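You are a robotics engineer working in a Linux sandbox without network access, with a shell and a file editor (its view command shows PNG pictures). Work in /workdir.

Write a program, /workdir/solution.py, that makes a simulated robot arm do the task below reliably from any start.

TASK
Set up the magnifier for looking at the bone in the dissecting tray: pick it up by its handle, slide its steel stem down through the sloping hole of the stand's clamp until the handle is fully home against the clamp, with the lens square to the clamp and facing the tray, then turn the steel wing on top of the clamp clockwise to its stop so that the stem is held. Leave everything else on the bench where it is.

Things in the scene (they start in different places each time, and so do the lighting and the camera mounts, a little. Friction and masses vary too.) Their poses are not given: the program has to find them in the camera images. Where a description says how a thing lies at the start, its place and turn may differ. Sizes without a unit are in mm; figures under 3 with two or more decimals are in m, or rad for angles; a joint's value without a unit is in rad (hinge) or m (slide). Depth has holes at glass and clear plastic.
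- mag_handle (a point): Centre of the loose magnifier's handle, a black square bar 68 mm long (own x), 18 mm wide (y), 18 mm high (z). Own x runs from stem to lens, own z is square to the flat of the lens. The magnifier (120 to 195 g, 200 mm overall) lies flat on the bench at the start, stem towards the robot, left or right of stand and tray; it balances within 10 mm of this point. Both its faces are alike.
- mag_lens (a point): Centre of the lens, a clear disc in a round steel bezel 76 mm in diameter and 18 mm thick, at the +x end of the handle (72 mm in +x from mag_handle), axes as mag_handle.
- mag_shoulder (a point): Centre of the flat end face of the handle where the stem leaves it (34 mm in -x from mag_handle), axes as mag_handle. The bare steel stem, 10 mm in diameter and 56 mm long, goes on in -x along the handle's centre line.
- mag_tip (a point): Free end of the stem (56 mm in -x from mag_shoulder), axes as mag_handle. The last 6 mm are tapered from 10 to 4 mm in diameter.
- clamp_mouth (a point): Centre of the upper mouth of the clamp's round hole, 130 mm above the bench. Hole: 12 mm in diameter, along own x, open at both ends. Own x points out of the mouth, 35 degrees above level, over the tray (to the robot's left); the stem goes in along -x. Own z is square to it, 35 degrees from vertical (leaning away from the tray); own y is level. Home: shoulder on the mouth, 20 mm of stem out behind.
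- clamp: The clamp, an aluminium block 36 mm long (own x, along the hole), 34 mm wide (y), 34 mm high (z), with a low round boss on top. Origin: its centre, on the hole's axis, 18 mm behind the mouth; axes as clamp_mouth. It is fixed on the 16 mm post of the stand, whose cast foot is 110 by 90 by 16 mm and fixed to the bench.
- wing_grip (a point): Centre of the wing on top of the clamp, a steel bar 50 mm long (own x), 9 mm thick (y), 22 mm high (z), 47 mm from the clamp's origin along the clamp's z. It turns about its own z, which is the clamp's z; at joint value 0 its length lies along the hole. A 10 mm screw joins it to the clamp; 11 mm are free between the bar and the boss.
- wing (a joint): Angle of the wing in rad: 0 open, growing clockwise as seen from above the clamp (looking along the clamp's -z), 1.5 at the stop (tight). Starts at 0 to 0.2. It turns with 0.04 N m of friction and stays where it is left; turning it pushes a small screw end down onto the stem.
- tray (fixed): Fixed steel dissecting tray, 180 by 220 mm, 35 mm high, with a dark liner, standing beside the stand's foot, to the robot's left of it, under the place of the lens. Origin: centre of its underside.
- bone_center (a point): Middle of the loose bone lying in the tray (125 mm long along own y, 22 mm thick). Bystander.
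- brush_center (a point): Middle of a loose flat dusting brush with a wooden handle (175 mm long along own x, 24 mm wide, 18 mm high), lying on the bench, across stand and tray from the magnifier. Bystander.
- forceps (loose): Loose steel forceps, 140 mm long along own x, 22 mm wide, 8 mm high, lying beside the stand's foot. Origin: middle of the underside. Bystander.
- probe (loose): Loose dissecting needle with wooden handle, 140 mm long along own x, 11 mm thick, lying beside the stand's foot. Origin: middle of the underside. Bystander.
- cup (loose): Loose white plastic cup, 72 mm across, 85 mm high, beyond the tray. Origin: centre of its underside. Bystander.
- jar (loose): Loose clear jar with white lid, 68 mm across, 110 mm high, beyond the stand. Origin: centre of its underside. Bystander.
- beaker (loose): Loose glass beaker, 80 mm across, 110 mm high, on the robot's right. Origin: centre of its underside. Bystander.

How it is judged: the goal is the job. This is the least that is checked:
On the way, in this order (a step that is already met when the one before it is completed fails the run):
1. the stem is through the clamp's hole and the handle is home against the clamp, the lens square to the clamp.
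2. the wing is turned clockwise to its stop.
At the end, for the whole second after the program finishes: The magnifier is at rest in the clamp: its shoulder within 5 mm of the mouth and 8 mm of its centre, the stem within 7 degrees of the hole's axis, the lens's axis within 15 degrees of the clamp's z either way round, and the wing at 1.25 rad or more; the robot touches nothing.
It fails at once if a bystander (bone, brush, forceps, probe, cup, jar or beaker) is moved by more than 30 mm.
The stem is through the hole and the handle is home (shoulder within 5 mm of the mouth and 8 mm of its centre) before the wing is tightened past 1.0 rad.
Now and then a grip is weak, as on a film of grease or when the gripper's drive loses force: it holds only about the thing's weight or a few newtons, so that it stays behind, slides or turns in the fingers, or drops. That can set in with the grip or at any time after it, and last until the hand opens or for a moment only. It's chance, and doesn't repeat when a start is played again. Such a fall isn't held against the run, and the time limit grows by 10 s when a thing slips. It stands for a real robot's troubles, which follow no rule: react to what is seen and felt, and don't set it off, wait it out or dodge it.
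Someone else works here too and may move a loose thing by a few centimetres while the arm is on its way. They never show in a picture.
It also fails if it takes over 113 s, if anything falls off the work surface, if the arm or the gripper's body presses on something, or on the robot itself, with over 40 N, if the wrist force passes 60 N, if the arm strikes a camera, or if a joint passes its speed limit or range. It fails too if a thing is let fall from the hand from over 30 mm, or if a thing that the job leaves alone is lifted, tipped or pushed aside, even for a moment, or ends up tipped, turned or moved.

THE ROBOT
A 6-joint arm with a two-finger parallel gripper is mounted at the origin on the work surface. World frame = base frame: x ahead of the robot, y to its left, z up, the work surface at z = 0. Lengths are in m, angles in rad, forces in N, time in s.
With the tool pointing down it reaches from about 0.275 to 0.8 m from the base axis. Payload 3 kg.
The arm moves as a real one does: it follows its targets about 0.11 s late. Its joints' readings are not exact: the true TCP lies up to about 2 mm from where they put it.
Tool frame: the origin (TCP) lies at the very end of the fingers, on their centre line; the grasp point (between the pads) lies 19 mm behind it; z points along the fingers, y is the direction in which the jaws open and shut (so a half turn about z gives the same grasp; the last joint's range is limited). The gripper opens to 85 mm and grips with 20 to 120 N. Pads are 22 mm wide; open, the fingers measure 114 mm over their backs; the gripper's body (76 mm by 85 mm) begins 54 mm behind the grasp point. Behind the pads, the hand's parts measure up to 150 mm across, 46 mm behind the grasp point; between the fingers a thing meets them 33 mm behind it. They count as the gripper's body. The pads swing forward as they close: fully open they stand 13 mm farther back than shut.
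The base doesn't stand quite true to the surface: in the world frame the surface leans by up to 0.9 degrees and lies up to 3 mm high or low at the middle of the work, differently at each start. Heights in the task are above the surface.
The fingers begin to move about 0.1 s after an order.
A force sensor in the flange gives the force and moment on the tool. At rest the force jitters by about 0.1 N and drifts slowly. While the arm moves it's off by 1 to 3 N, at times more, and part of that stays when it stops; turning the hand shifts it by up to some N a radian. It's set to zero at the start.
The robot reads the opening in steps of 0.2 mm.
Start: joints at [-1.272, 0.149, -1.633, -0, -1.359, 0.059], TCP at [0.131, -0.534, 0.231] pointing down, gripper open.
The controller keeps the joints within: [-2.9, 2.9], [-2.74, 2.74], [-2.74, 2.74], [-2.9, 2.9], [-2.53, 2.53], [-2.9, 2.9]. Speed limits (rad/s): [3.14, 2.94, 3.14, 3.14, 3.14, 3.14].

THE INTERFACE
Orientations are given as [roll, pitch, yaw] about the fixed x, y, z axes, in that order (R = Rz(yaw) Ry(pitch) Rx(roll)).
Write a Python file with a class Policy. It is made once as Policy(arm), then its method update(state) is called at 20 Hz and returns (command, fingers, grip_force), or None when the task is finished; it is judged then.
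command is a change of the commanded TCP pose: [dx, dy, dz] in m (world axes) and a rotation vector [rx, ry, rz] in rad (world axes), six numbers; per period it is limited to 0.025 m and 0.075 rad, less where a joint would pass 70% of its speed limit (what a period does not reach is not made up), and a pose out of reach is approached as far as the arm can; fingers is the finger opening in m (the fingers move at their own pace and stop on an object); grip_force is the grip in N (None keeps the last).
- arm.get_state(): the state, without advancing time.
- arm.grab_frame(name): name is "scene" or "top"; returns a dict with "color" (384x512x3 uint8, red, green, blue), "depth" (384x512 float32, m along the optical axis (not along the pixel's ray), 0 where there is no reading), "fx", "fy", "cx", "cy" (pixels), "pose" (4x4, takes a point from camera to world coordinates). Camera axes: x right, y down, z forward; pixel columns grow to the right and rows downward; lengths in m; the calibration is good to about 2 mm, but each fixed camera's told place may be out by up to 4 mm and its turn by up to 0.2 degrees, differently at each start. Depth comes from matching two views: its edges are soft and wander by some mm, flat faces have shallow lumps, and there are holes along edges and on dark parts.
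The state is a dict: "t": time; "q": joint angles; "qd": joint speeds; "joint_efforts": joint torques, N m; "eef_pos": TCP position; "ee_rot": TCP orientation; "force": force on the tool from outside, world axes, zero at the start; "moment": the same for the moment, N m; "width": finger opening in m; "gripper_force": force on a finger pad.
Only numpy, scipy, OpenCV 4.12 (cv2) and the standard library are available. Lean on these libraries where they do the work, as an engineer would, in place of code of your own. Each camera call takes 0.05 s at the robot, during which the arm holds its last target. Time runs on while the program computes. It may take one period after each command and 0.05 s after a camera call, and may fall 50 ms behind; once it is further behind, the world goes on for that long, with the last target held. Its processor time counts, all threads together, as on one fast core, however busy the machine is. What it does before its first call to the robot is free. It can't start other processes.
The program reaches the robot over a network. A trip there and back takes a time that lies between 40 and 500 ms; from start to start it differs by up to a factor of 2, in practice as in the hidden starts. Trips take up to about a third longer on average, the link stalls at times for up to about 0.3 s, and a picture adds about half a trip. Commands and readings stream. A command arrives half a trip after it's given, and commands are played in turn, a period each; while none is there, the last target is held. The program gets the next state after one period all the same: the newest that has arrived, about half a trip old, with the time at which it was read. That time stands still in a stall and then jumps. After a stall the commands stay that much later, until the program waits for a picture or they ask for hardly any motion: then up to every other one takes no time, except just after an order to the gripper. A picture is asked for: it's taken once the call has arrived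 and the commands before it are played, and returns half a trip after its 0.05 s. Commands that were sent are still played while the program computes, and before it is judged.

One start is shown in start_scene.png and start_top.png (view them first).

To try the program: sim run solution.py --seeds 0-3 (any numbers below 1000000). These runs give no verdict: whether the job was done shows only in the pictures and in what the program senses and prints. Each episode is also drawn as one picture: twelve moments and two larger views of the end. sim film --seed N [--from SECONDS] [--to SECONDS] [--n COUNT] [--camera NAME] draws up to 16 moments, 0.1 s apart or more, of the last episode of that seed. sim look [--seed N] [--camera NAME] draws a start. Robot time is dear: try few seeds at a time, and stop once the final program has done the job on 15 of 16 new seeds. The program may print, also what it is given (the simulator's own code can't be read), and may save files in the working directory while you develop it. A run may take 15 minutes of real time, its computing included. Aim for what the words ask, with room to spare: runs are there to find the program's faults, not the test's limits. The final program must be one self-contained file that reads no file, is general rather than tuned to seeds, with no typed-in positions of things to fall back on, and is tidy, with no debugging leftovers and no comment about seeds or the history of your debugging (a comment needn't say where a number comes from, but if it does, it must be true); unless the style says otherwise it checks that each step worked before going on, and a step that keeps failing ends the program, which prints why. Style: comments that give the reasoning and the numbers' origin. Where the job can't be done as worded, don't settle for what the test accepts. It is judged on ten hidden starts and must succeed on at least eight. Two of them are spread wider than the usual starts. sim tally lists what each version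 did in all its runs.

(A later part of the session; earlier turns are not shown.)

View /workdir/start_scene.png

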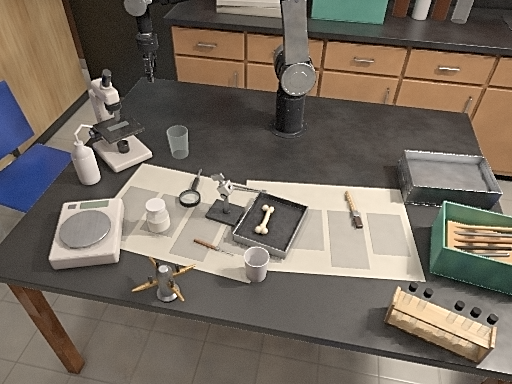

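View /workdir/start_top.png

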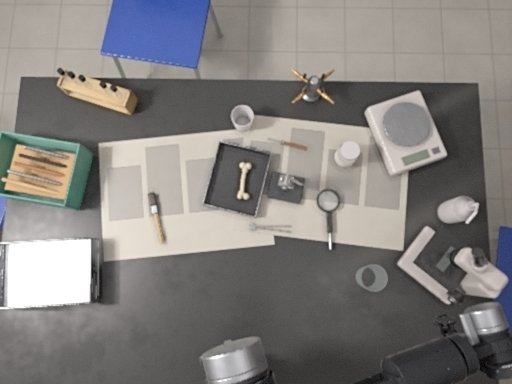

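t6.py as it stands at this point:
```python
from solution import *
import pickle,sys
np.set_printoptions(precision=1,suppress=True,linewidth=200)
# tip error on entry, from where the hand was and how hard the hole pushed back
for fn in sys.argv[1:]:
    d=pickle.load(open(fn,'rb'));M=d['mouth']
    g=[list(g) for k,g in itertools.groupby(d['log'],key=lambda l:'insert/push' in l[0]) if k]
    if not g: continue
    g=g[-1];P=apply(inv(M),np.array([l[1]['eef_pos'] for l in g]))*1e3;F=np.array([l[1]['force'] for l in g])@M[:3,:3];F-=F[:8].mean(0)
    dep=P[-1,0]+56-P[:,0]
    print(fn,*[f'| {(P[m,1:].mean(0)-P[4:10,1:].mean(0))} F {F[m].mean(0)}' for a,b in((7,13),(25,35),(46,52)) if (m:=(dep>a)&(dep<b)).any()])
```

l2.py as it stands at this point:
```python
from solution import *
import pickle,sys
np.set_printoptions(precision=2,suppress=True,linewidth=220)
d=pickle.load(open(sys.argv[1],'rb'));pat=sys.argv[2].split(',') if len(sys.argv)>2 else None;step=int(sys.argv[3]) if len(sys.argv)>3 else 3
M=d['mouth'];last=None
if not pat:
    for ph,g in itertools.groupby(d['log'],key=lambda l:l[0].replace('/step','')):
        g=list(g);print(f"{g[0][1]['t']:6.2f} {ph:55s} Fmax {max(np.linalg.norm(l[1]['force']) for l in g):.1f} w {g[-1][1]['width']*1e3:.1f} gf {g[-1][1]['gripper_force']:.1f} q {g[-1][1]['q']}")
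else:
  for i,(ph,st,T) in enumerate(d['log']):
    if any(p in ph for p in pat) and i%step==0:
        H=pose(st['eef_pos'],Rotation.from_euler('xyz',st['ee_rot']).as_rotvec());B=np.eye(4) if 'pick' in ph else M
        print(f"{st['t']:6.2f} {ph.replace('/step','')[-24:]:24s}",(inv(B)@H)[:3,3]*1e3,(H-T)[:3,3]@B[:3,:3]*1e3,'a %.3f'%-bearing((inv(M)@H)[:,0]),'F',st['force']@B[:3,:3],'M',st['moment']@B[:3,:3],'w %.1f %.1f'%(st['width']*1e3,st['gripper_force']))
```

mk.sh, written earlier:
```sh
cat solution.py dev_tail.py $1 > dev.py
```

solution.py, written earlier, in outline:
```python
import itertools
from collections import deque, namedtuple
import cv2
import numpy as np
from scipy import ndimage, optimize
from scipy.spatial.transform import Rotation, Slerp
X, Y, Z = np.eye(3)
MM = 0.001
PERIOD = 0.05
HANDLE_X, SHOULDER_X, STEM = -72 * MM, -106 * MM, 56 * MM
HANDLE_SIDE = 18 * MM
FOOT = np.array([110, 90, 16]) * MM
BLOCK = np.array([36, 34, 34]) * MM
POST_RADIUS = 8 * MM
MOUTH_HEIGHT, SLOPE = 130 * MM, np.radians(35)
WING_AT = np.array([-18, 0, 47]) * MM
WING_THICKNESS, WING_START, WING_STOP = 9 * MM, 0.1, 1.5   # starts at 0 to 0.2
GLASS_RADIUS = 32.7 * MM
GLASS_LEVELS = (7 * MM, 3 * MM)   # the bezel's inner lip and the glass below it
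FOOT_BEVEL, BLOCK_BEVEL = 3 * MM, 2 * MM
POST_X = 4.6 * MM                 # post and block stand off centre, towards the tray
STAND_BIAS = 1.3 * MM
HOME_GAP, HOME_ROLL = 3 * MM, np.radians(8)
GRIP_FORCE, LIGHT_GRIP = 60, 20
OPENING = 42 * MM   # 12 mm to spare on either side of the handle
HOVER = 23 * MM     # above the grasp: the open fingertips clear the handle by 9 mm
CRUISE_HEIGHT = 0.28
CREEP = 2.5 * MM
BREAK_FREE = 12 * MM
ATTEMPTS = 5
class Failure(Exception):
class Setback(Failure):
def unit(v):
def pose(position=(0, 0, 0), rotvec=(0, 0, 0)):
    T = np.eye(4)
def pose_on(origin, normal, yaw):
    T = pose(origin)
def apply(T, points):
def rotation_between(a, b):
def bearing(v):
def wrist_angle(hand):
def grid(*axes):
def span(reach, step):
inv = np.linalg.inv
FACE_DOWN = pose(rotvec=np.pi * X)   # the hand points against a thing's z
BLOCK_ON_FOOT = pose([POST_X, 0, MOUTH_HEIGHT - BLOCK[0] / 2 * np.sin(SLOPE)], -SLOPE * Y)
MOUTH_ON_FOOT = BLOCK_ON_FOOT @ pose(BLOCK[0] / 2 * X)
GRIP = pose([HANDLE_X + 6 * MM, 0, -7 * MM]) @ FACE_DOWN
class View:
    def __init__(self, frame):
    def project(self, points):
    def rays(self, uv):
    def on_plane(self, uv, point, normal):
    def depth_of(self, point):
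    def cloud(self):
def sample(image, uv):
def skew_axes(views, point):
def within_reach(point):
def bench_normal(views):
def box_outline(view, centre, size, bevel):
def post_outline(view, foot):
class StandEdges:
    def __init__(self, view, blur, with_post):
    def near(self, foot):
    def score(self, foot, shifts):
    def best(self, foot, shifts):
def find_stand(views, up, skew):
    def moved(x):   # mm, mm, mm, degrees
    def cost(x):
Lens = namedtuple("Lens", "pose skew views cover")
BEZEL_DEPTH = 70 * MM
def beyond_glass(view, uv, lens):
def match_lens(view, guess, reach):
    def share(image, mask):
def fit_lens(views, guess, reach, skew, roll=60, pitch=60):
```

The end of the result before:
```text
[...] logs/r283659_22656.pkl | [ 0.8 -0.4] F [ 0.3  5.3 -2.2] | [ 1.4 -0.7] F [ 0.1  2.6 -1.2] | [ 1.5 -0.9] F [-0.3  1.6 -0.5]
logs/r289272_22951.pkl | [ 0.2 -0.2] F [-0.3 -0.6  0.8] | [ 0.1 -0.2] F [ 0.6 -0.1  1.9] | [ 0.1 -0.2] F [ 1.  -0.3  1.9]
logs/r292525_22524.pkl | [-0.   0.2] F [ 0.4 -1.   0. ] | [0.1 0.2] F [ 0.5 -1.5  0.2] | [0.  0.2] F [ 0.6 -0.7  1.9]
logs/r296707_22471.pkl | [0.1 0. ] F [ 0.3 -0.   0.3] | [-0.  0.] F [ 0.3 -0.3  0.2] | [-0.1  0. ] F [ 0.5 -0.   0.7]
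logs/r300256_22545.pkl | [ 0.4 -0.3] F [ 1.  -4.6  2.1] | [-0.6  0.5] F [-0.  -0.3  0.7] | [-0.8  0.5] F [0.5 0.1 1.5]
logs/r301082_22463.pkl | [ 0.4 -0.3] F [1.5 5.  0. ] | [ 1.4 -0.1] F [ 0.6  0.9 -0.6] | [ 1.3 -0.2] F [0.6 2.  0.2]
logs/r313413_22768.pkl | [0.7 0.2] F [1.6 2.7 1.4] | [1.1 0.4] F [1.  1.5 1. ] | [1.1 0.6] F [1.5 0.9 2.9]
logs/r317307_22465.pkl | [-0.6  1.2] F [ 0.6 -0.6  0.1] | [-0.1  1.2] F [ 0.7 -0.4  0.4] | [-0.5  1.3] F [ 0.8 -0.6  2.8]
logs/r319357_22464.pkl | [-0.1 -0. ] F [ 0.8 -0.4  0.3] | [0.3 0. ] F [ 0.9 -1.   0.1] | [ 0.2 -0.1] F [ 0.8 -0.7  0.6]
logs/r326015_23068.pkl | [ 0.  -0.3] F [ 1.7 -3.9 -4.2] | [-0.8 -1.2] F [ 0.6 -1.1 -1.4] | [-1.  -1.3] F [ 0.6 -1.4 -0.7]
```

```bash
cd /workdir; mv logs/* old/; sh mk.sh; sim run dev.py --seeds 6,10,13 | grep -v drawn; python3 t6.py logs/r*.pkl; cat > frun.sh <<'E'
n=$1; (cat solution.py dev_tail.py; echo "FAULTS=[$2]"; cat fault.py) > fault_$n.py; sim run fault_$n.py --seeds $3
E
sh frun.sh d "('loose',('push',4.0))" 17; sh frun.sh e "('pry',('wing',1.2))" 18;  sh frun.sh f "('blip',('carry',3.2))" 19; sh frun.sh a "('drop',('carry',2.8))" 20,21
```

```text
seed 6: ran (57.57 s, 0.72 s of it while the program computed)
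  peaks (forces smoothed over 0.04 s; joint_speed as a share of its limit): {'wrist_N': 21.32, 'joint_speed': 0.26}
  printed:
       hold slide [ 2.  -0.   1.1] droop -0.0 offset [-2.1  0.4  0.8] skew 1.0 bench [ 545.7 -237.7    2.4]
       push t=39.3 depth 56.2 True off-axis [1.3 0.3] Fmin [-1.7 -0.5 -0.7] Fmax [21.5  6.4  6.4]
       seat lens [105.9  -0.   -7.7] gap 0.1 roll -0.0 droop 3.0
     54.6 s: the wing's stop was felt at 1.53 rad
       seat lens [105.7  -0.1  -5.7] gap -0.3 roll -0.5 droop 1.7
     56.0 s: done: shoulder -0.3 mm from the mouth, lens -0.5 degrees from square
    /workdir/logs/r301082_23205.pkl
seed 10: ran (57.23 s, 0.85 s of it while the program computed)
  peaks (forces smoothed over 0.04 s; joint_speed as a share of its limit): {'wrist_N': 27.92, 'joint_speed': 0.43}
  printed:
       hold slide [-3.1  0.   2.7] droop -0.0 offset [-3.5  0.7 -4.4] skew -1.0 bench [526.8 265.8   3.9]
       push t=39.4 depth 55.1 True off-axis [-2.6  0.9] Fmin [-1.3 -7.7 -0.5] Fmax [19.4  5.5  4. ]
       seat lens [106.9  -0.7  -8. ] gap 1.0 roll -2.1 droop 3.1
     54.4 s: the wing's stop was felt at 1.53 rad
       seat lens [106.5  -0.3  -5.4] gap 0.6 roll -1.2 droop 1.7
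     55.7 s: done: shoulder 0.6 mm from the mouth, lens -1.2 degrees from square
    /workdir/logs/r300256_23205.pkl
seed 13: ran (70.03 s, 1.07 s of it while the program computed)
  peaks (forces smoothed over 0.04 s; joint_speed as a share of its limit): {'wrist_N': 31.12, 'joint_speed': 0.25}; upsets: ['magnifier was moved 32 mm at 4.4 s']
  printed:
      7.2 s: the magnifier has been moved
       hold slide [0.4 0.  3.7] droop -0.0 offset [ 1.5 -0.4  4.7] skew 0.7 bench [ 401.4 -336.7    0.8]
       push t=49.8 depth 56.3 True off-axis [-0.1 -0.5] Fmin [-0.2 -2.  -4.2] Fmax [16.   3.   3.3]
       seat lens [105.6   1.3  -9.8] gap -0.2 roll -1.5 droop 2.7
     67.1 s: the wing's stop was felt at 1.52 rad
       seat lens [106.2   1.7  -6.5] gap 0.3 roll -1.2 droop 2.6
     68.5 s: done: shoulder 0.3 mm from the mouth, lens -1.2 degrees from square
    /workdir/logs/r326015_23216.pkl
3 run
logs/r300256_23205.pkl | [ 0.5 -0.4] F [ 1.  -5.8  1.8] | [-1.2  0.3] F [-0.3 -0.5  0.7] | [-1.9  0.7] F [-0.  -0.2  0.9]
logs/r301082_23205.pkl | [ 0.2 -0.3] F [0.8 5.1 0.1] | [ 1.2 -0.2] F [-0.1  1.3  0.1] | [ 1.1 -0.2] F [0.2 2.5 0.8]
logs/r326015_23216.pkl | [ 0.2 -0.3] F [ 1.  -0.3 -3.3] | [ 0.2 -0.6] F [ 1.1 -0.  -3.2] | [-0. -1.] F [ 0.5 -0.  -1.1]
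seed 17: ran (111.43 s, 0.92 s of it while the program computed)
  peaks (forces smoothed over 0.04 s; joint_speed as a share of its limit): {'wrist_N': 28.5, 'joint_speed': 0.42}
  printed:
       hold slide [-6.5  0.   1.1] droop -0.0 offset [-5.6  0.8 -6.9] skew 1.3 bench [572.7 186.    3.9]
       FAULT loose ('push', 4.0) t=32.4
       push t=47.0 depth 63.1 False off-axis [-1.3  5.9] Fmin [-1.2 -2.  -0.3] Fmax [7.2 3.4 5.9]
       seat lens [138.2  -3.3 -26.2] gap 33.8 roll 11.7 droop 10.0
       seat lens [138.4  -1.7 -25.9] gap 34.1 roll 10.4 droop 10.1
     52.8 s: not home yet: shoulder 34.1 mm from the mouth, lens 10.4 degrees from square
       push t=61.8 depth 27.2 True off-axis [  0.7 -17.2] Fmin [-0.1 -0.9 -0.1] Fmax [21.5  3.3  3.2]
       seat lens [137.9  -1.3 -25.3] gap 33.3 roll 0.9 droop 9.5
     66.8 s: not home yet: shoulder 33.3 mm from the mouth, lens 0.9 degrees from square
       push t=76.1 depth 26.1 True off-axis [  0.7 -17.8] Fmin [-0.1 -0.7 -0.3] Fmax [28.1  1.7  5.9]
       seat lens [138.   -1.6 -25.4] gap 33.3 roll -0.4 droop 9.0
     81.2 s: not home yet: shoulder 33.3 mm from the mouth, lens -0.4 degrees from square
       push t=90.4 depth 26.0 True off-axis [  0.7 -18.4] Fmin [-0.1 -0.2 -0.1] Fmax [27.   1.9  5.7]
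       seat lens [137.8  -1.5 -25.2] gap 33.3 roll 0.0 droop 9.5
     95.6 s: not home yet: shoulder 33.3 mm from the mouth, lens 0.0 degrees from square
       push t=104.7 depth 26.1 True off-axis [  0.7 -17.5] Fmin [-0.1 -0.3 -0.1] Fmax [26.9  1.6  4.9]
       seat lens [137.7  -1.5 -25.2] gap 33.2 roll -0.2 droop 9.7
    109.9 s: not home yet: shoulder 33.2 mm from the mouth, lens -0.2 degrees from square
    109.9 s: giving up: the magnifier is not in place after 5 attempts
    /workdir/logs/r289272_23374.pkl
seed 17 drawn, picture: /workdir/pics/film_44_17.png
1 run
seed 18: ran (72.6 s, 1.0 s of it while the program computed)
  peaks (forces smoothed over 0.04 s; joint_speed as a share of its limit): {'wrist_N': 25.06, 'joint_speed': 0.49}; upsets: ['magnifier was moved 35 mm at 6.1 s']
  printed:
      8.4 s: the magnifier has been moved
       hold slide [-3.1  0.   2.4] droop -0.0 offset [-0.8  0.2 -5.9] skew -1.4 bench [540.  358.7   2.8]
       push t=48.3 depth 55.6 True off-axis [-0.4  0.5] Fmin [-0.6 -1.1 -1.4] Fmax [17.6  7.3  3.8]
       seat lens [106.    0.4  -7.9] gap 0.1 roll -2.4 droop 3.5
       FAULT pry ('wing', 1.2) t=56.9
     57.9 s: the wing did not follow the hand beyond 0.19 rad
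     70.1 s: the wing's stop was felt at 1.54 rad
       seat lens [106.8   1.7  -5.2] gap 0.8 roll -0.9 droop 1.5
     71.1 s: done: shoulder 0.8 mm from the mouth, lens -0.9 degrees from square
    /workdir/logs/r300565_23450.pkl
seed 18 drawn, picture: /workdir/pics/film_45_18.png
1 run
seed 19: stopped at 113.01 s: out of time (113.01 s, 1.45 s of it while the program computed)
  peaks (forces smoothed over 0.04 s; joint_speed as a share of its limit): {'wrist_N': 23.12, 'joint_speed': 0.47}
  printed:
       FAULT blip ('carry', 3.2) t=24.4
     25.2 s: the handle has left the fingers
     25.5 s: the hand is empty
     40.4 s: a finger has landed on something
     65.2 s: the magnifier slipped as it was lifted
       hold slide [0. 0. 0.] droop -0.0 offset [-0.1 -0.1  7.2] skew 0.4 bench [499.1 181.    1.3]
     99.6 s: the lens is not where the hand should hold it
    /workdir/logs/r296771_23581.pkl
seed 19 drawn, picture: /workdir/pics/film_46_19.png
1 run
seed 20: ran (86.99 s, 1.36 s of it while the program computed)
  peaks (forces smoothed over 0.04 s; joint_speed as a share of its limit): {'wrist_N': 23.18, 'joint_speed': 0.26}; upsets: ['magnifier was moved 26 mm at 4.6 s']
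  printed:
      7.4 s: the magnifier has been moved
       FAULT drop ('carry', 2.8) t=33.6
     34.4 s: the grip is weak
     34.8 s: the hand is empty
     48.4 s: a finger has landed on something
     63.7 s: a finger has landed on something
     78.6 s: a finger has landed on something
     85.2 s: giving up: the magnifier is not in place after 5 attempts
    /workdir/logs/r274490_23683.pkl
seed 21: stopped at 113.01 s: out of time (113.01 s, 1.05 s of it while the program computed)
  peaks (forces smoothed over 0.04 s; joint_speed as a share of its limit): {'wrist_N': 17.76, 'joint_speed': 0.58}
  printed:
       FAULT drop ('carry', 2.8) t=23.6
     24.3 s: the grip is weak
     24.7 s: the hand is empty
       hold slide [0. 0. 0.] droop -0.0 offset [0.  0.  3.6] skew 1.2 bench [506.  357.3   0.2]
     56.6 s: the lens is not where the hand should hold it
       hold slide [0. 0. 0.] droop -0.0 offset [-0.3  0.   3.7] skew 3.3 bench [506.  357.3   0.2]
     98.0 s: the magnifier has shifted in the fingers
    /workdir/logs/r335347_23716.pkl
seed 20 drawn, picture: /workdir/pics/film_48_20.png
seed 21 drawn, picture: /workdir/pics/film_48_21.png
2 run
```

```bash
cd /workdir; cat > t7.py <<'E'
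from solution import *
import pickle,sys
np.set_printoptions(precision=1,suppress=True,linewidth=200)
rows=[]
for fn in sys.argv[1:]:
    d=pickle.load(open(fn,'rb'));fr=d['fr'];tiles=[]
    for i in range(2,len(fr),2):
        st=fr[i][2]
        if st['eef_pos'][2]<.27: continue
        vs=[View(fr[i+j][1]) for j in(0,1)];m=find_magnifier(vs,d['up'],d['skew'])
        if m is None: print(fn,st['t'],None);c=d['mouth'][:3,3]*[1,1,0]
        else:
            c=apply(m.pose,HANDLE_X*X*.7)
            print(fn,'%.1f'%st['t'],m.pose[:3,3]*1e3,Rotation.from_matrix(m.pose[:3,:3]).as_euler('xyz',degrees=True),len(m.views),'%.2f'%m.cover,'prop %.1f'%(((m.pose-d['foot'])[:3,3]@d['up']-.009)*1e3))
        if st['t']<15 or len(tiles)>=4: continue
        for v in vs:
            u,w=v.project(c).astype(int); off=np.array([u-48,w-48])
            img=cv2.cvtColor(cv2.resize(np.clip(v.grey[w-48:w+48,u-48:u+48]*1.3,0,255).astype(np.uint8),None,fx=5,fy=5,interpolation=cv2.INTER_CUBIC),8)
            if m:
              for q in v.project(apply(m.pose,np.linspace(0*X,-.162*X,18))): cv2.circle(img,tuple(((q-off+.5)*5).astype(int)),2,(0,0,255),-1)
            tiles.append(img)
    rows.append(np.hstack((tiles+[np.zeros((480,480,3),np.uint8)]*4)[:4]))
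cv2.imwrite('pics/l.png',np.vstack(rows))
E
python3 t7.py logs/r296771* logs/r274490* logs/r335347* old/r313413_22768.pkl
```

View /workdir/pics/l.png

```text
logs/r296771_23581.pkl 30.8 [556.9 -30.7  27.5] [-7.2  4.9 77.5] 2 1.71 prop 11.2
logs/r296771_23581.pkl 45.9 [556.8 -30.9  27.6] [-6.6  6.5 77. ] 2 1.66 prop 11.3
logs/r296771_23581.pkl 74.6 [556.4 -32.9  26.6] [-7.5  4.4 74.5] 2 1.80 prop 10.3
logs/r274490_23683.pkl 12.0 [ 478.9 -325.4    9.5] [-0.9 -0.5 12. ] 2 1.92 prop -0.9
logs/r274490_23683.pkl 40.4 [530.6 -24.1  28.6] [19.  -0.9 99.5] 2 1.60 prop 21.4
logs/r274490_23683.pkl 54.8 [531.6 -24.2  28.1] [17.7  3.3 88.6] 2 1.42 prop 21.0
logs/r274490_23683.pkl 69.7 [531.5 -24.2  27.9] [17.1  3.6 87.6] 2 1.38 prop 20.8
logs/r274490_23683.pkl 84.6 [531.6 -23.9  28.2] [17.7  2.6 87.6] 2 1.43 prop 21.0
logs/r335347_23716.pkl 29.6 [594.6 127.   43.7] [-6.4 -1.8 76.6] 2 1.83 prop 30.5
logs/r335347_23716.pkl 72.3 [594.3 127.1  44.2] [-6.6 -2.4 76.1] 2 1.75 prop 31.1
old/r313413_22768.pkl 35.3 [476.6 149.7  42.3] [-3.1 -3.  74. ] 2 1.95 prop 37.4
```

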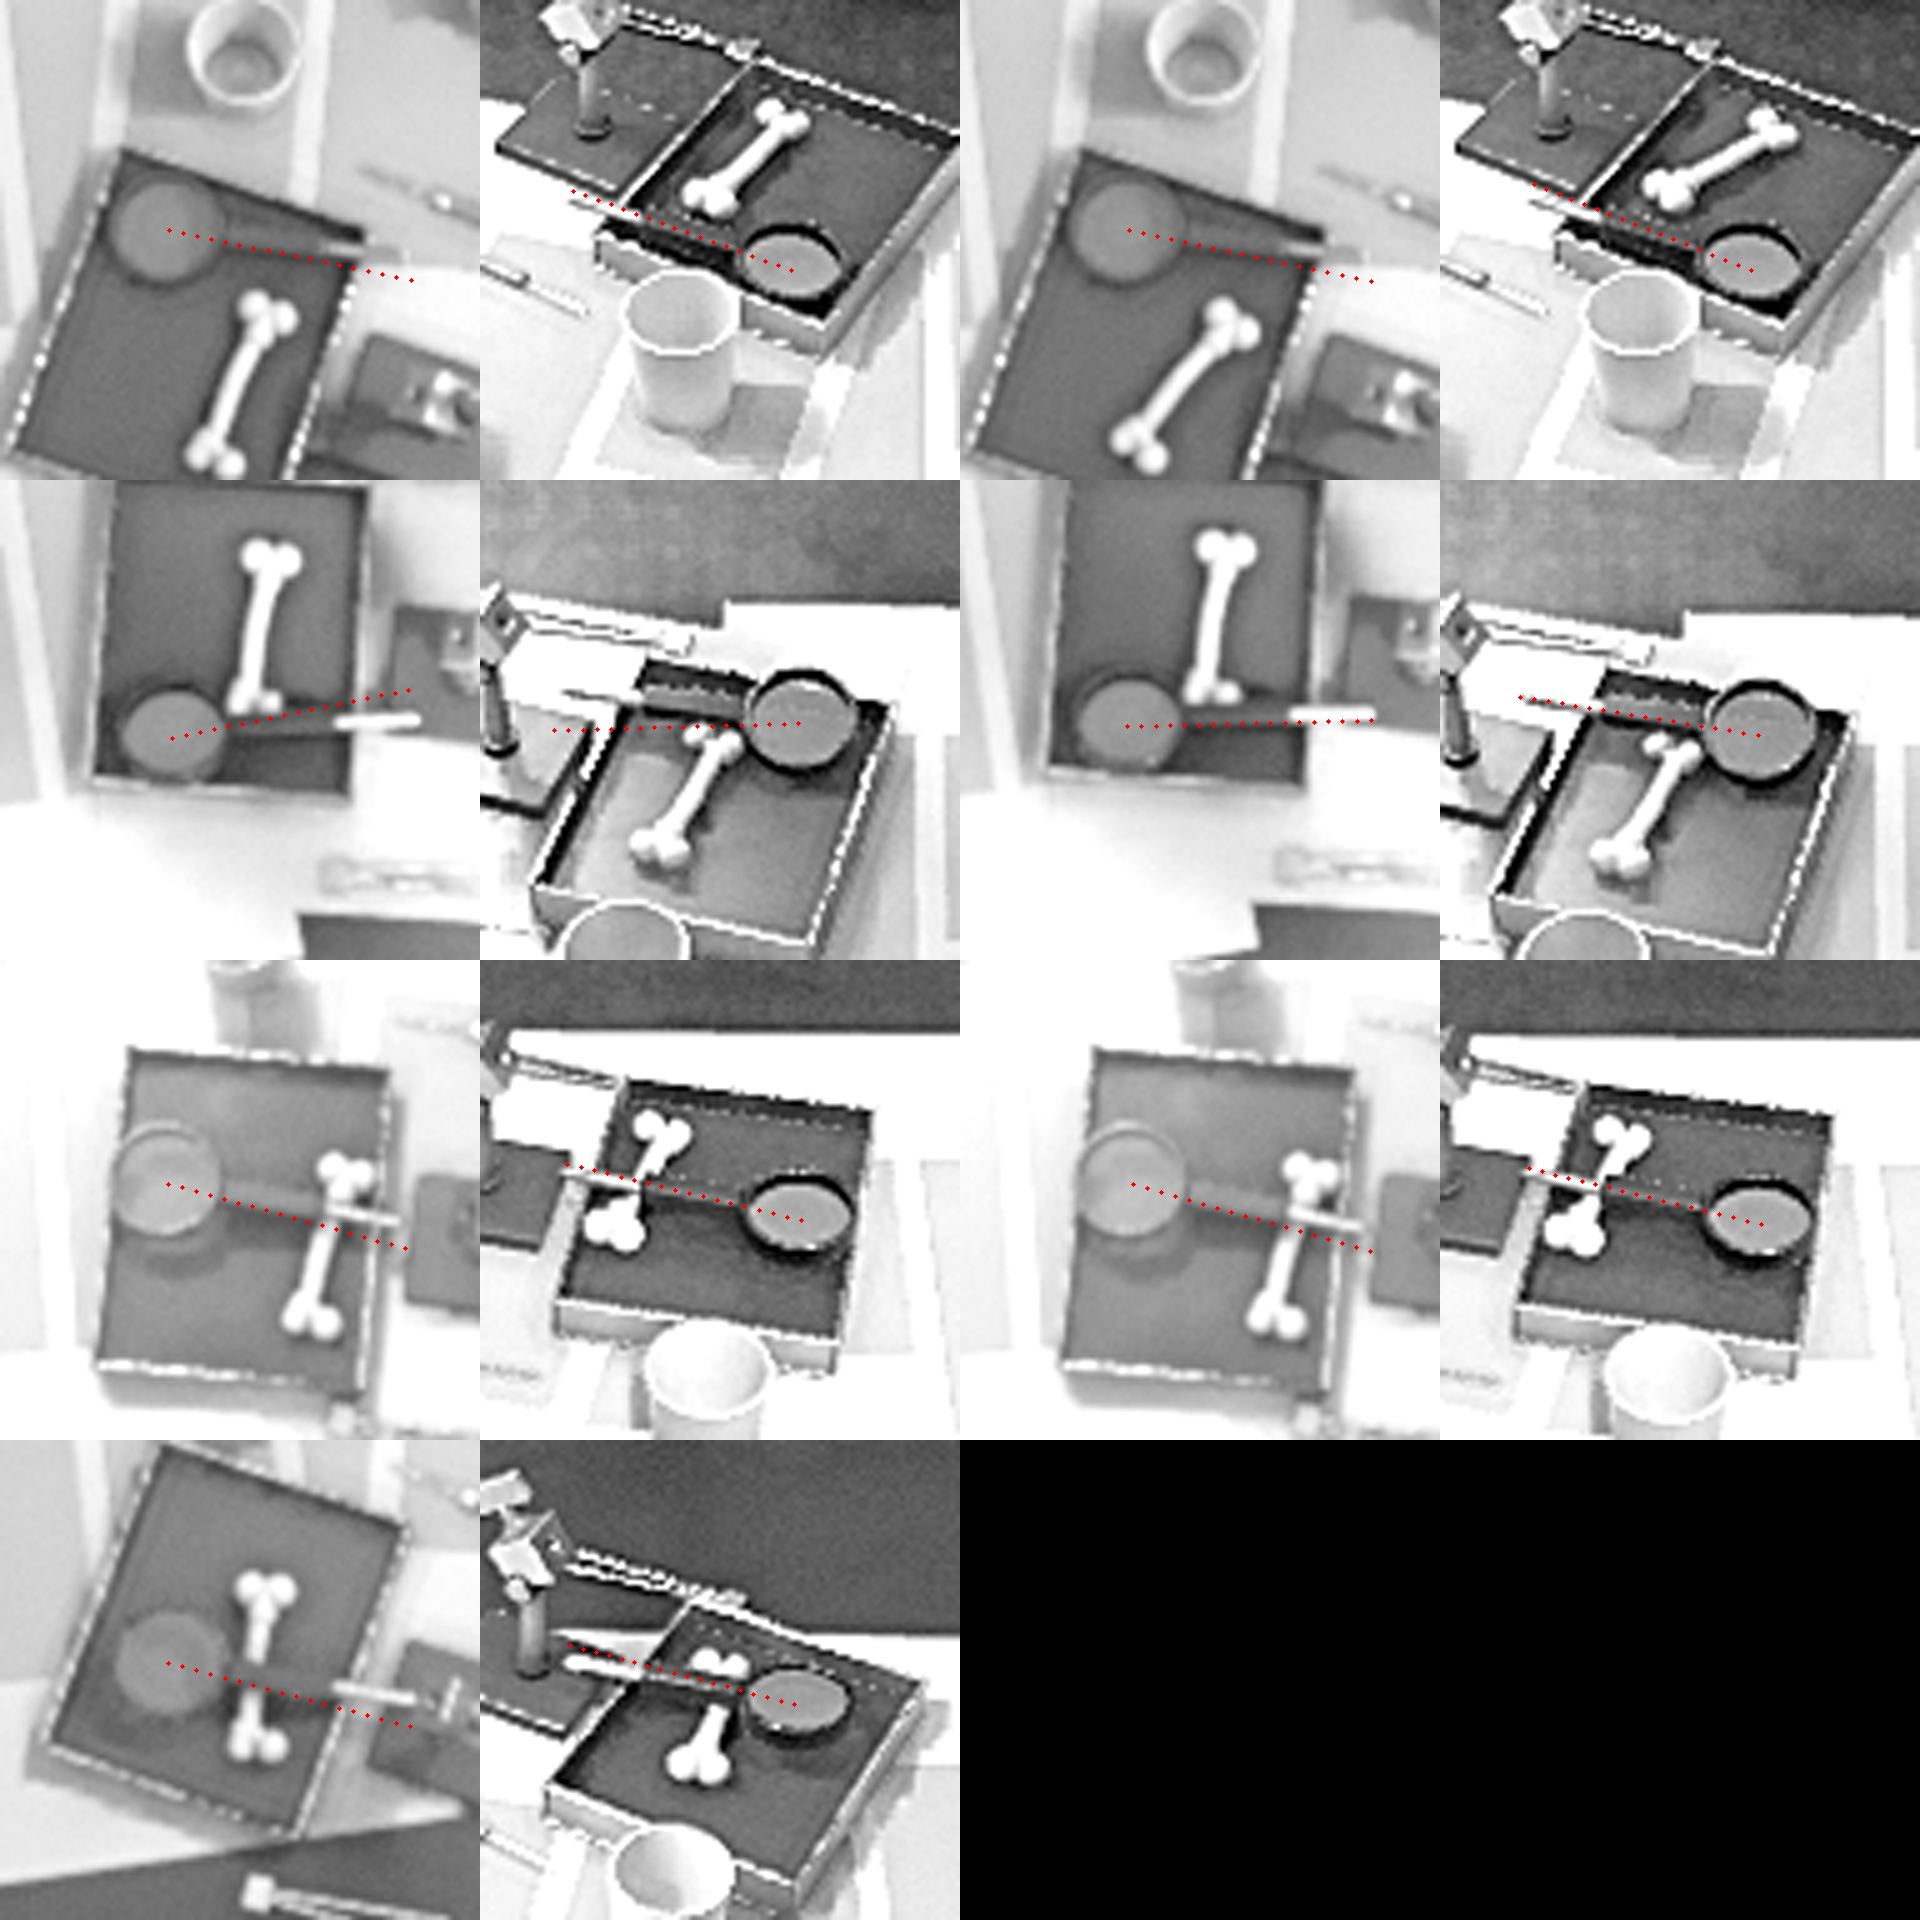

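```bash
cd /workdir; cat > t8.py <<'E'
from solution import *
import pickle,sys
np.set_printoptions(precision=1,suppress=True,linewidth=200)
tiles=[]
for fn in sys.argv[1:]:
    d=pickle.load(open(fn,'rb'));fr=d['fr']
    for i in range(0,len(fr),2):
        st=fr[i+1][2];H=pose(st['eef_pos'],Rotation.from_euler('xyz',st['ee_rot']).as_rotvec())
        if st['width']>.03 or H[2,3]<.12: continue
        vs=[View(fr[i+j][1]) for j in(0,1)]
        G=pose((d['foot']@MOUTH_ON_FOOT-d['mouth'])[:3,3])@H@inv(GRIP)
        print(fn,st['t'],st['width'],st['gripper_force'])
        for r in(.1,60):
            l=fit_lens(vs,G,.035,d['skew'],roll=r)
            if l: T=inv(G)@l.pose;print('   ',r,T[:3,3]*1e3,Rotation.from_matrix(T[:3,:3]).as_euler('xyz',degrees=True),len(l.views),l.cover,l.skew)
        col=[]
        for v in vs:
            u,w=v.project(apply(G,-.04*X)).astype(int); off=np.array([u-40,w-40])
            img=cv2.cvtColor(cv2.resize(np.clip(v.grey[w-40:w+40,u-40:u+40]*1.3,0,255).astype(np.uint8),None,fx=5,fy=5,interpolation=cv2.INTER_CUBIC),8)
            for q in v.project(apply(G,np.linspace(0*X,-.162*X,18))): cv2.circle(img,tuple(((q-off+.5)*5).astype(int)),2,(0,0,255),-1)
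            col.append(img)
        tiles.append(np.vstack(col))
cv2.imwrite('pics/l.png',np.hstack(tiles))
E
python3 t8.py logs/r296771* logs/r335347*; python3 l2.py logs/r335347* | sed -n 18,34p
```

View /workdir/pics/l.png

```text
logs/r296771_23581.pkl 98.4 0.017298 57.7567606777302
    0.1 [ 4.7 -5.2 -0. ] [-0.  -4.3  0. ] 1 0.55 0.0004122313601191566
    60 [-7.6 -1.4 -7.6] [ 5.8 -7.9 -0.4] 2 1.1227642276422765 0.002984584270012989
logs/r296771_23581.pkl 99.6167 0.017298 57.757963135954924
    0.1 [ 5.1 -4.2 -0. ] [ 0. -4. -0.] 1 0.6 0.0004130740056862459
    60 [ 0.1  3.8 -0. ] [10.  -5.5 -0.5] 1 0.7317073170731707 0.0004151972213964862
logs/r335347_23716.pkl 55.6167 0.017298 55.98091183390352
    0.1 [ 5.2 -7.9 -0. ] [-0.  -4.6  0. ] 1 0.5606060606060606 0.003290024286174163
    60 [-1.1 -1.8 -3.1] [ 1.7 -7.1 -0.1] 2 0.9361471861471862 0.0015591774499231746
logs/r335347_23716.pkl 56.625 0.017298 55.981246093069785
    0.1 [ 5.  -9.4 -0. ] [-0.  -3.4  0. ] 1 0.6363636363636364 0.0032871332851312626
    60 [-2.2 -1.1 -4.3] [ 2.3 -6.5 -0.1] 2 0.9145021645021645 0.001594737976449445
logs/r335347_23716.pkl 98.0417 0.017484 56.395064487041964
    0.1 [-7.4  0.  -6.1] [  0.  -12.7  -0. ] 2 0.7781385281385282 0.0033444459014273942
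    60 [-5.6 -0.5 -6. ] [ 1.8 -9.5 -0.1] 2 0.7954545454545454 0.0028918725550514954
 29.12 mount/pick/travel/go/move                               Fmax 2.8 w 42.0 gf 0.0 q [ 0.18  0.22 -1.79 -0.02 -1.01 -1.15]
 33.00 mount/pick/travel/go/wait                               Fmax 1.9 w 42.0 gf 0.0 q [ 0.17  0.32 -1.82 -0.02 -0.89 -1.15]
 33.75 mount/pick/feel_for_bench/descend                       Fmax 2.1 w 42.0 gf 0.0 q [ 0.17  0.38 -1.82 -0.02 -0.82 -1.15]
 45.23 mount/pick/feel_for_bench/go/move                       Fmax 1.7 w 42.0 gf 0.0 q [ 0.17  0.35 -1.82 -0.02 -0.85 -1.15]
 46.62 mount/pick/feel_for_bench/go/wait                       Fmax 2.3 w 42.0 gf 0.0 q [ 0.17  0.36 -1.82 -0.02 -0.85 -1.15]
 47.33 mount/pick/close/ease_fingers                           Fmax 6.0 w 19.7 gf 13.8 q [ 0.17  0.36 -1.82 -0.02 -0.85 -1.15]
 48.33 mount/pick/close/wait                                   Fmax 18.1 w 17.7 gf 56.0 q [ 0.17  0.36 -1.82 -0.02 -0.85 -1.15]
 49.02 mount/pick/go/move                                      Fmax 18.1 w 17.3 gf 55.9 q [ 0.17  0.35 -1.82 -0.02 -0.86 -1.15]
 49.92 mount/pick/go/wait                                      Fmax 2.7 w 17.3 gf 55.9 q [ 0.17  0.32 -1.82 -0.02 -0.89 -1.15]
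 50.33 mount/insert/travel/go/move                             Fmax 3.6 w 17.3 gf 56.0 q [-0.18  0.27 -1.55  0.6  -1.44 -1.79]
 53.99 mount/insert/travel/go/wait                             Fmax 3.2 w 17.3 gf 56.0 q [-0.22  0.32 -1.58  0.6  -1.41 -1.85]
 54.59 mount/recover/wait                                      Fmax 2.0 w 17.3 gf 56.0 q [-0.22  0.32 -1.58  0.6  -1.41 -1.85]
 56.92 mount/recover/put_back/move                             Fmax 2.9 w 17.3 gf 56.0 q [-0.22  0.32 -1.58  0.6  -1.41 -1.84]
 57.73 mount/recover/put_back/travel/go/move                   Fmax 3.6 w 17.3 gf 55.9 q [ 0.17  0.13 -1.73 -0.01 -1.15 -1.15]
 59.88 mount/recover/put_back/travel/go/wait                   Fmax 2.6 w 17.3 gf 55.9 q [ 0.17  0.18 -1.79 -0.02 -1.05 -1.15]
 60.62 mount/recover/put_back/descend                          Fmax 3.0 w 17.3 gf 56.5 q [ 0.17  0.36 -1.82 -0.02 -0.85 -1.15]
 66.38 mount/recover/open/wait                                 Fmax 3.2 w 36.8 gf 0.0 q [ 0.17  0.36 -1.82 -0.02 -0.85 -1.15]
```

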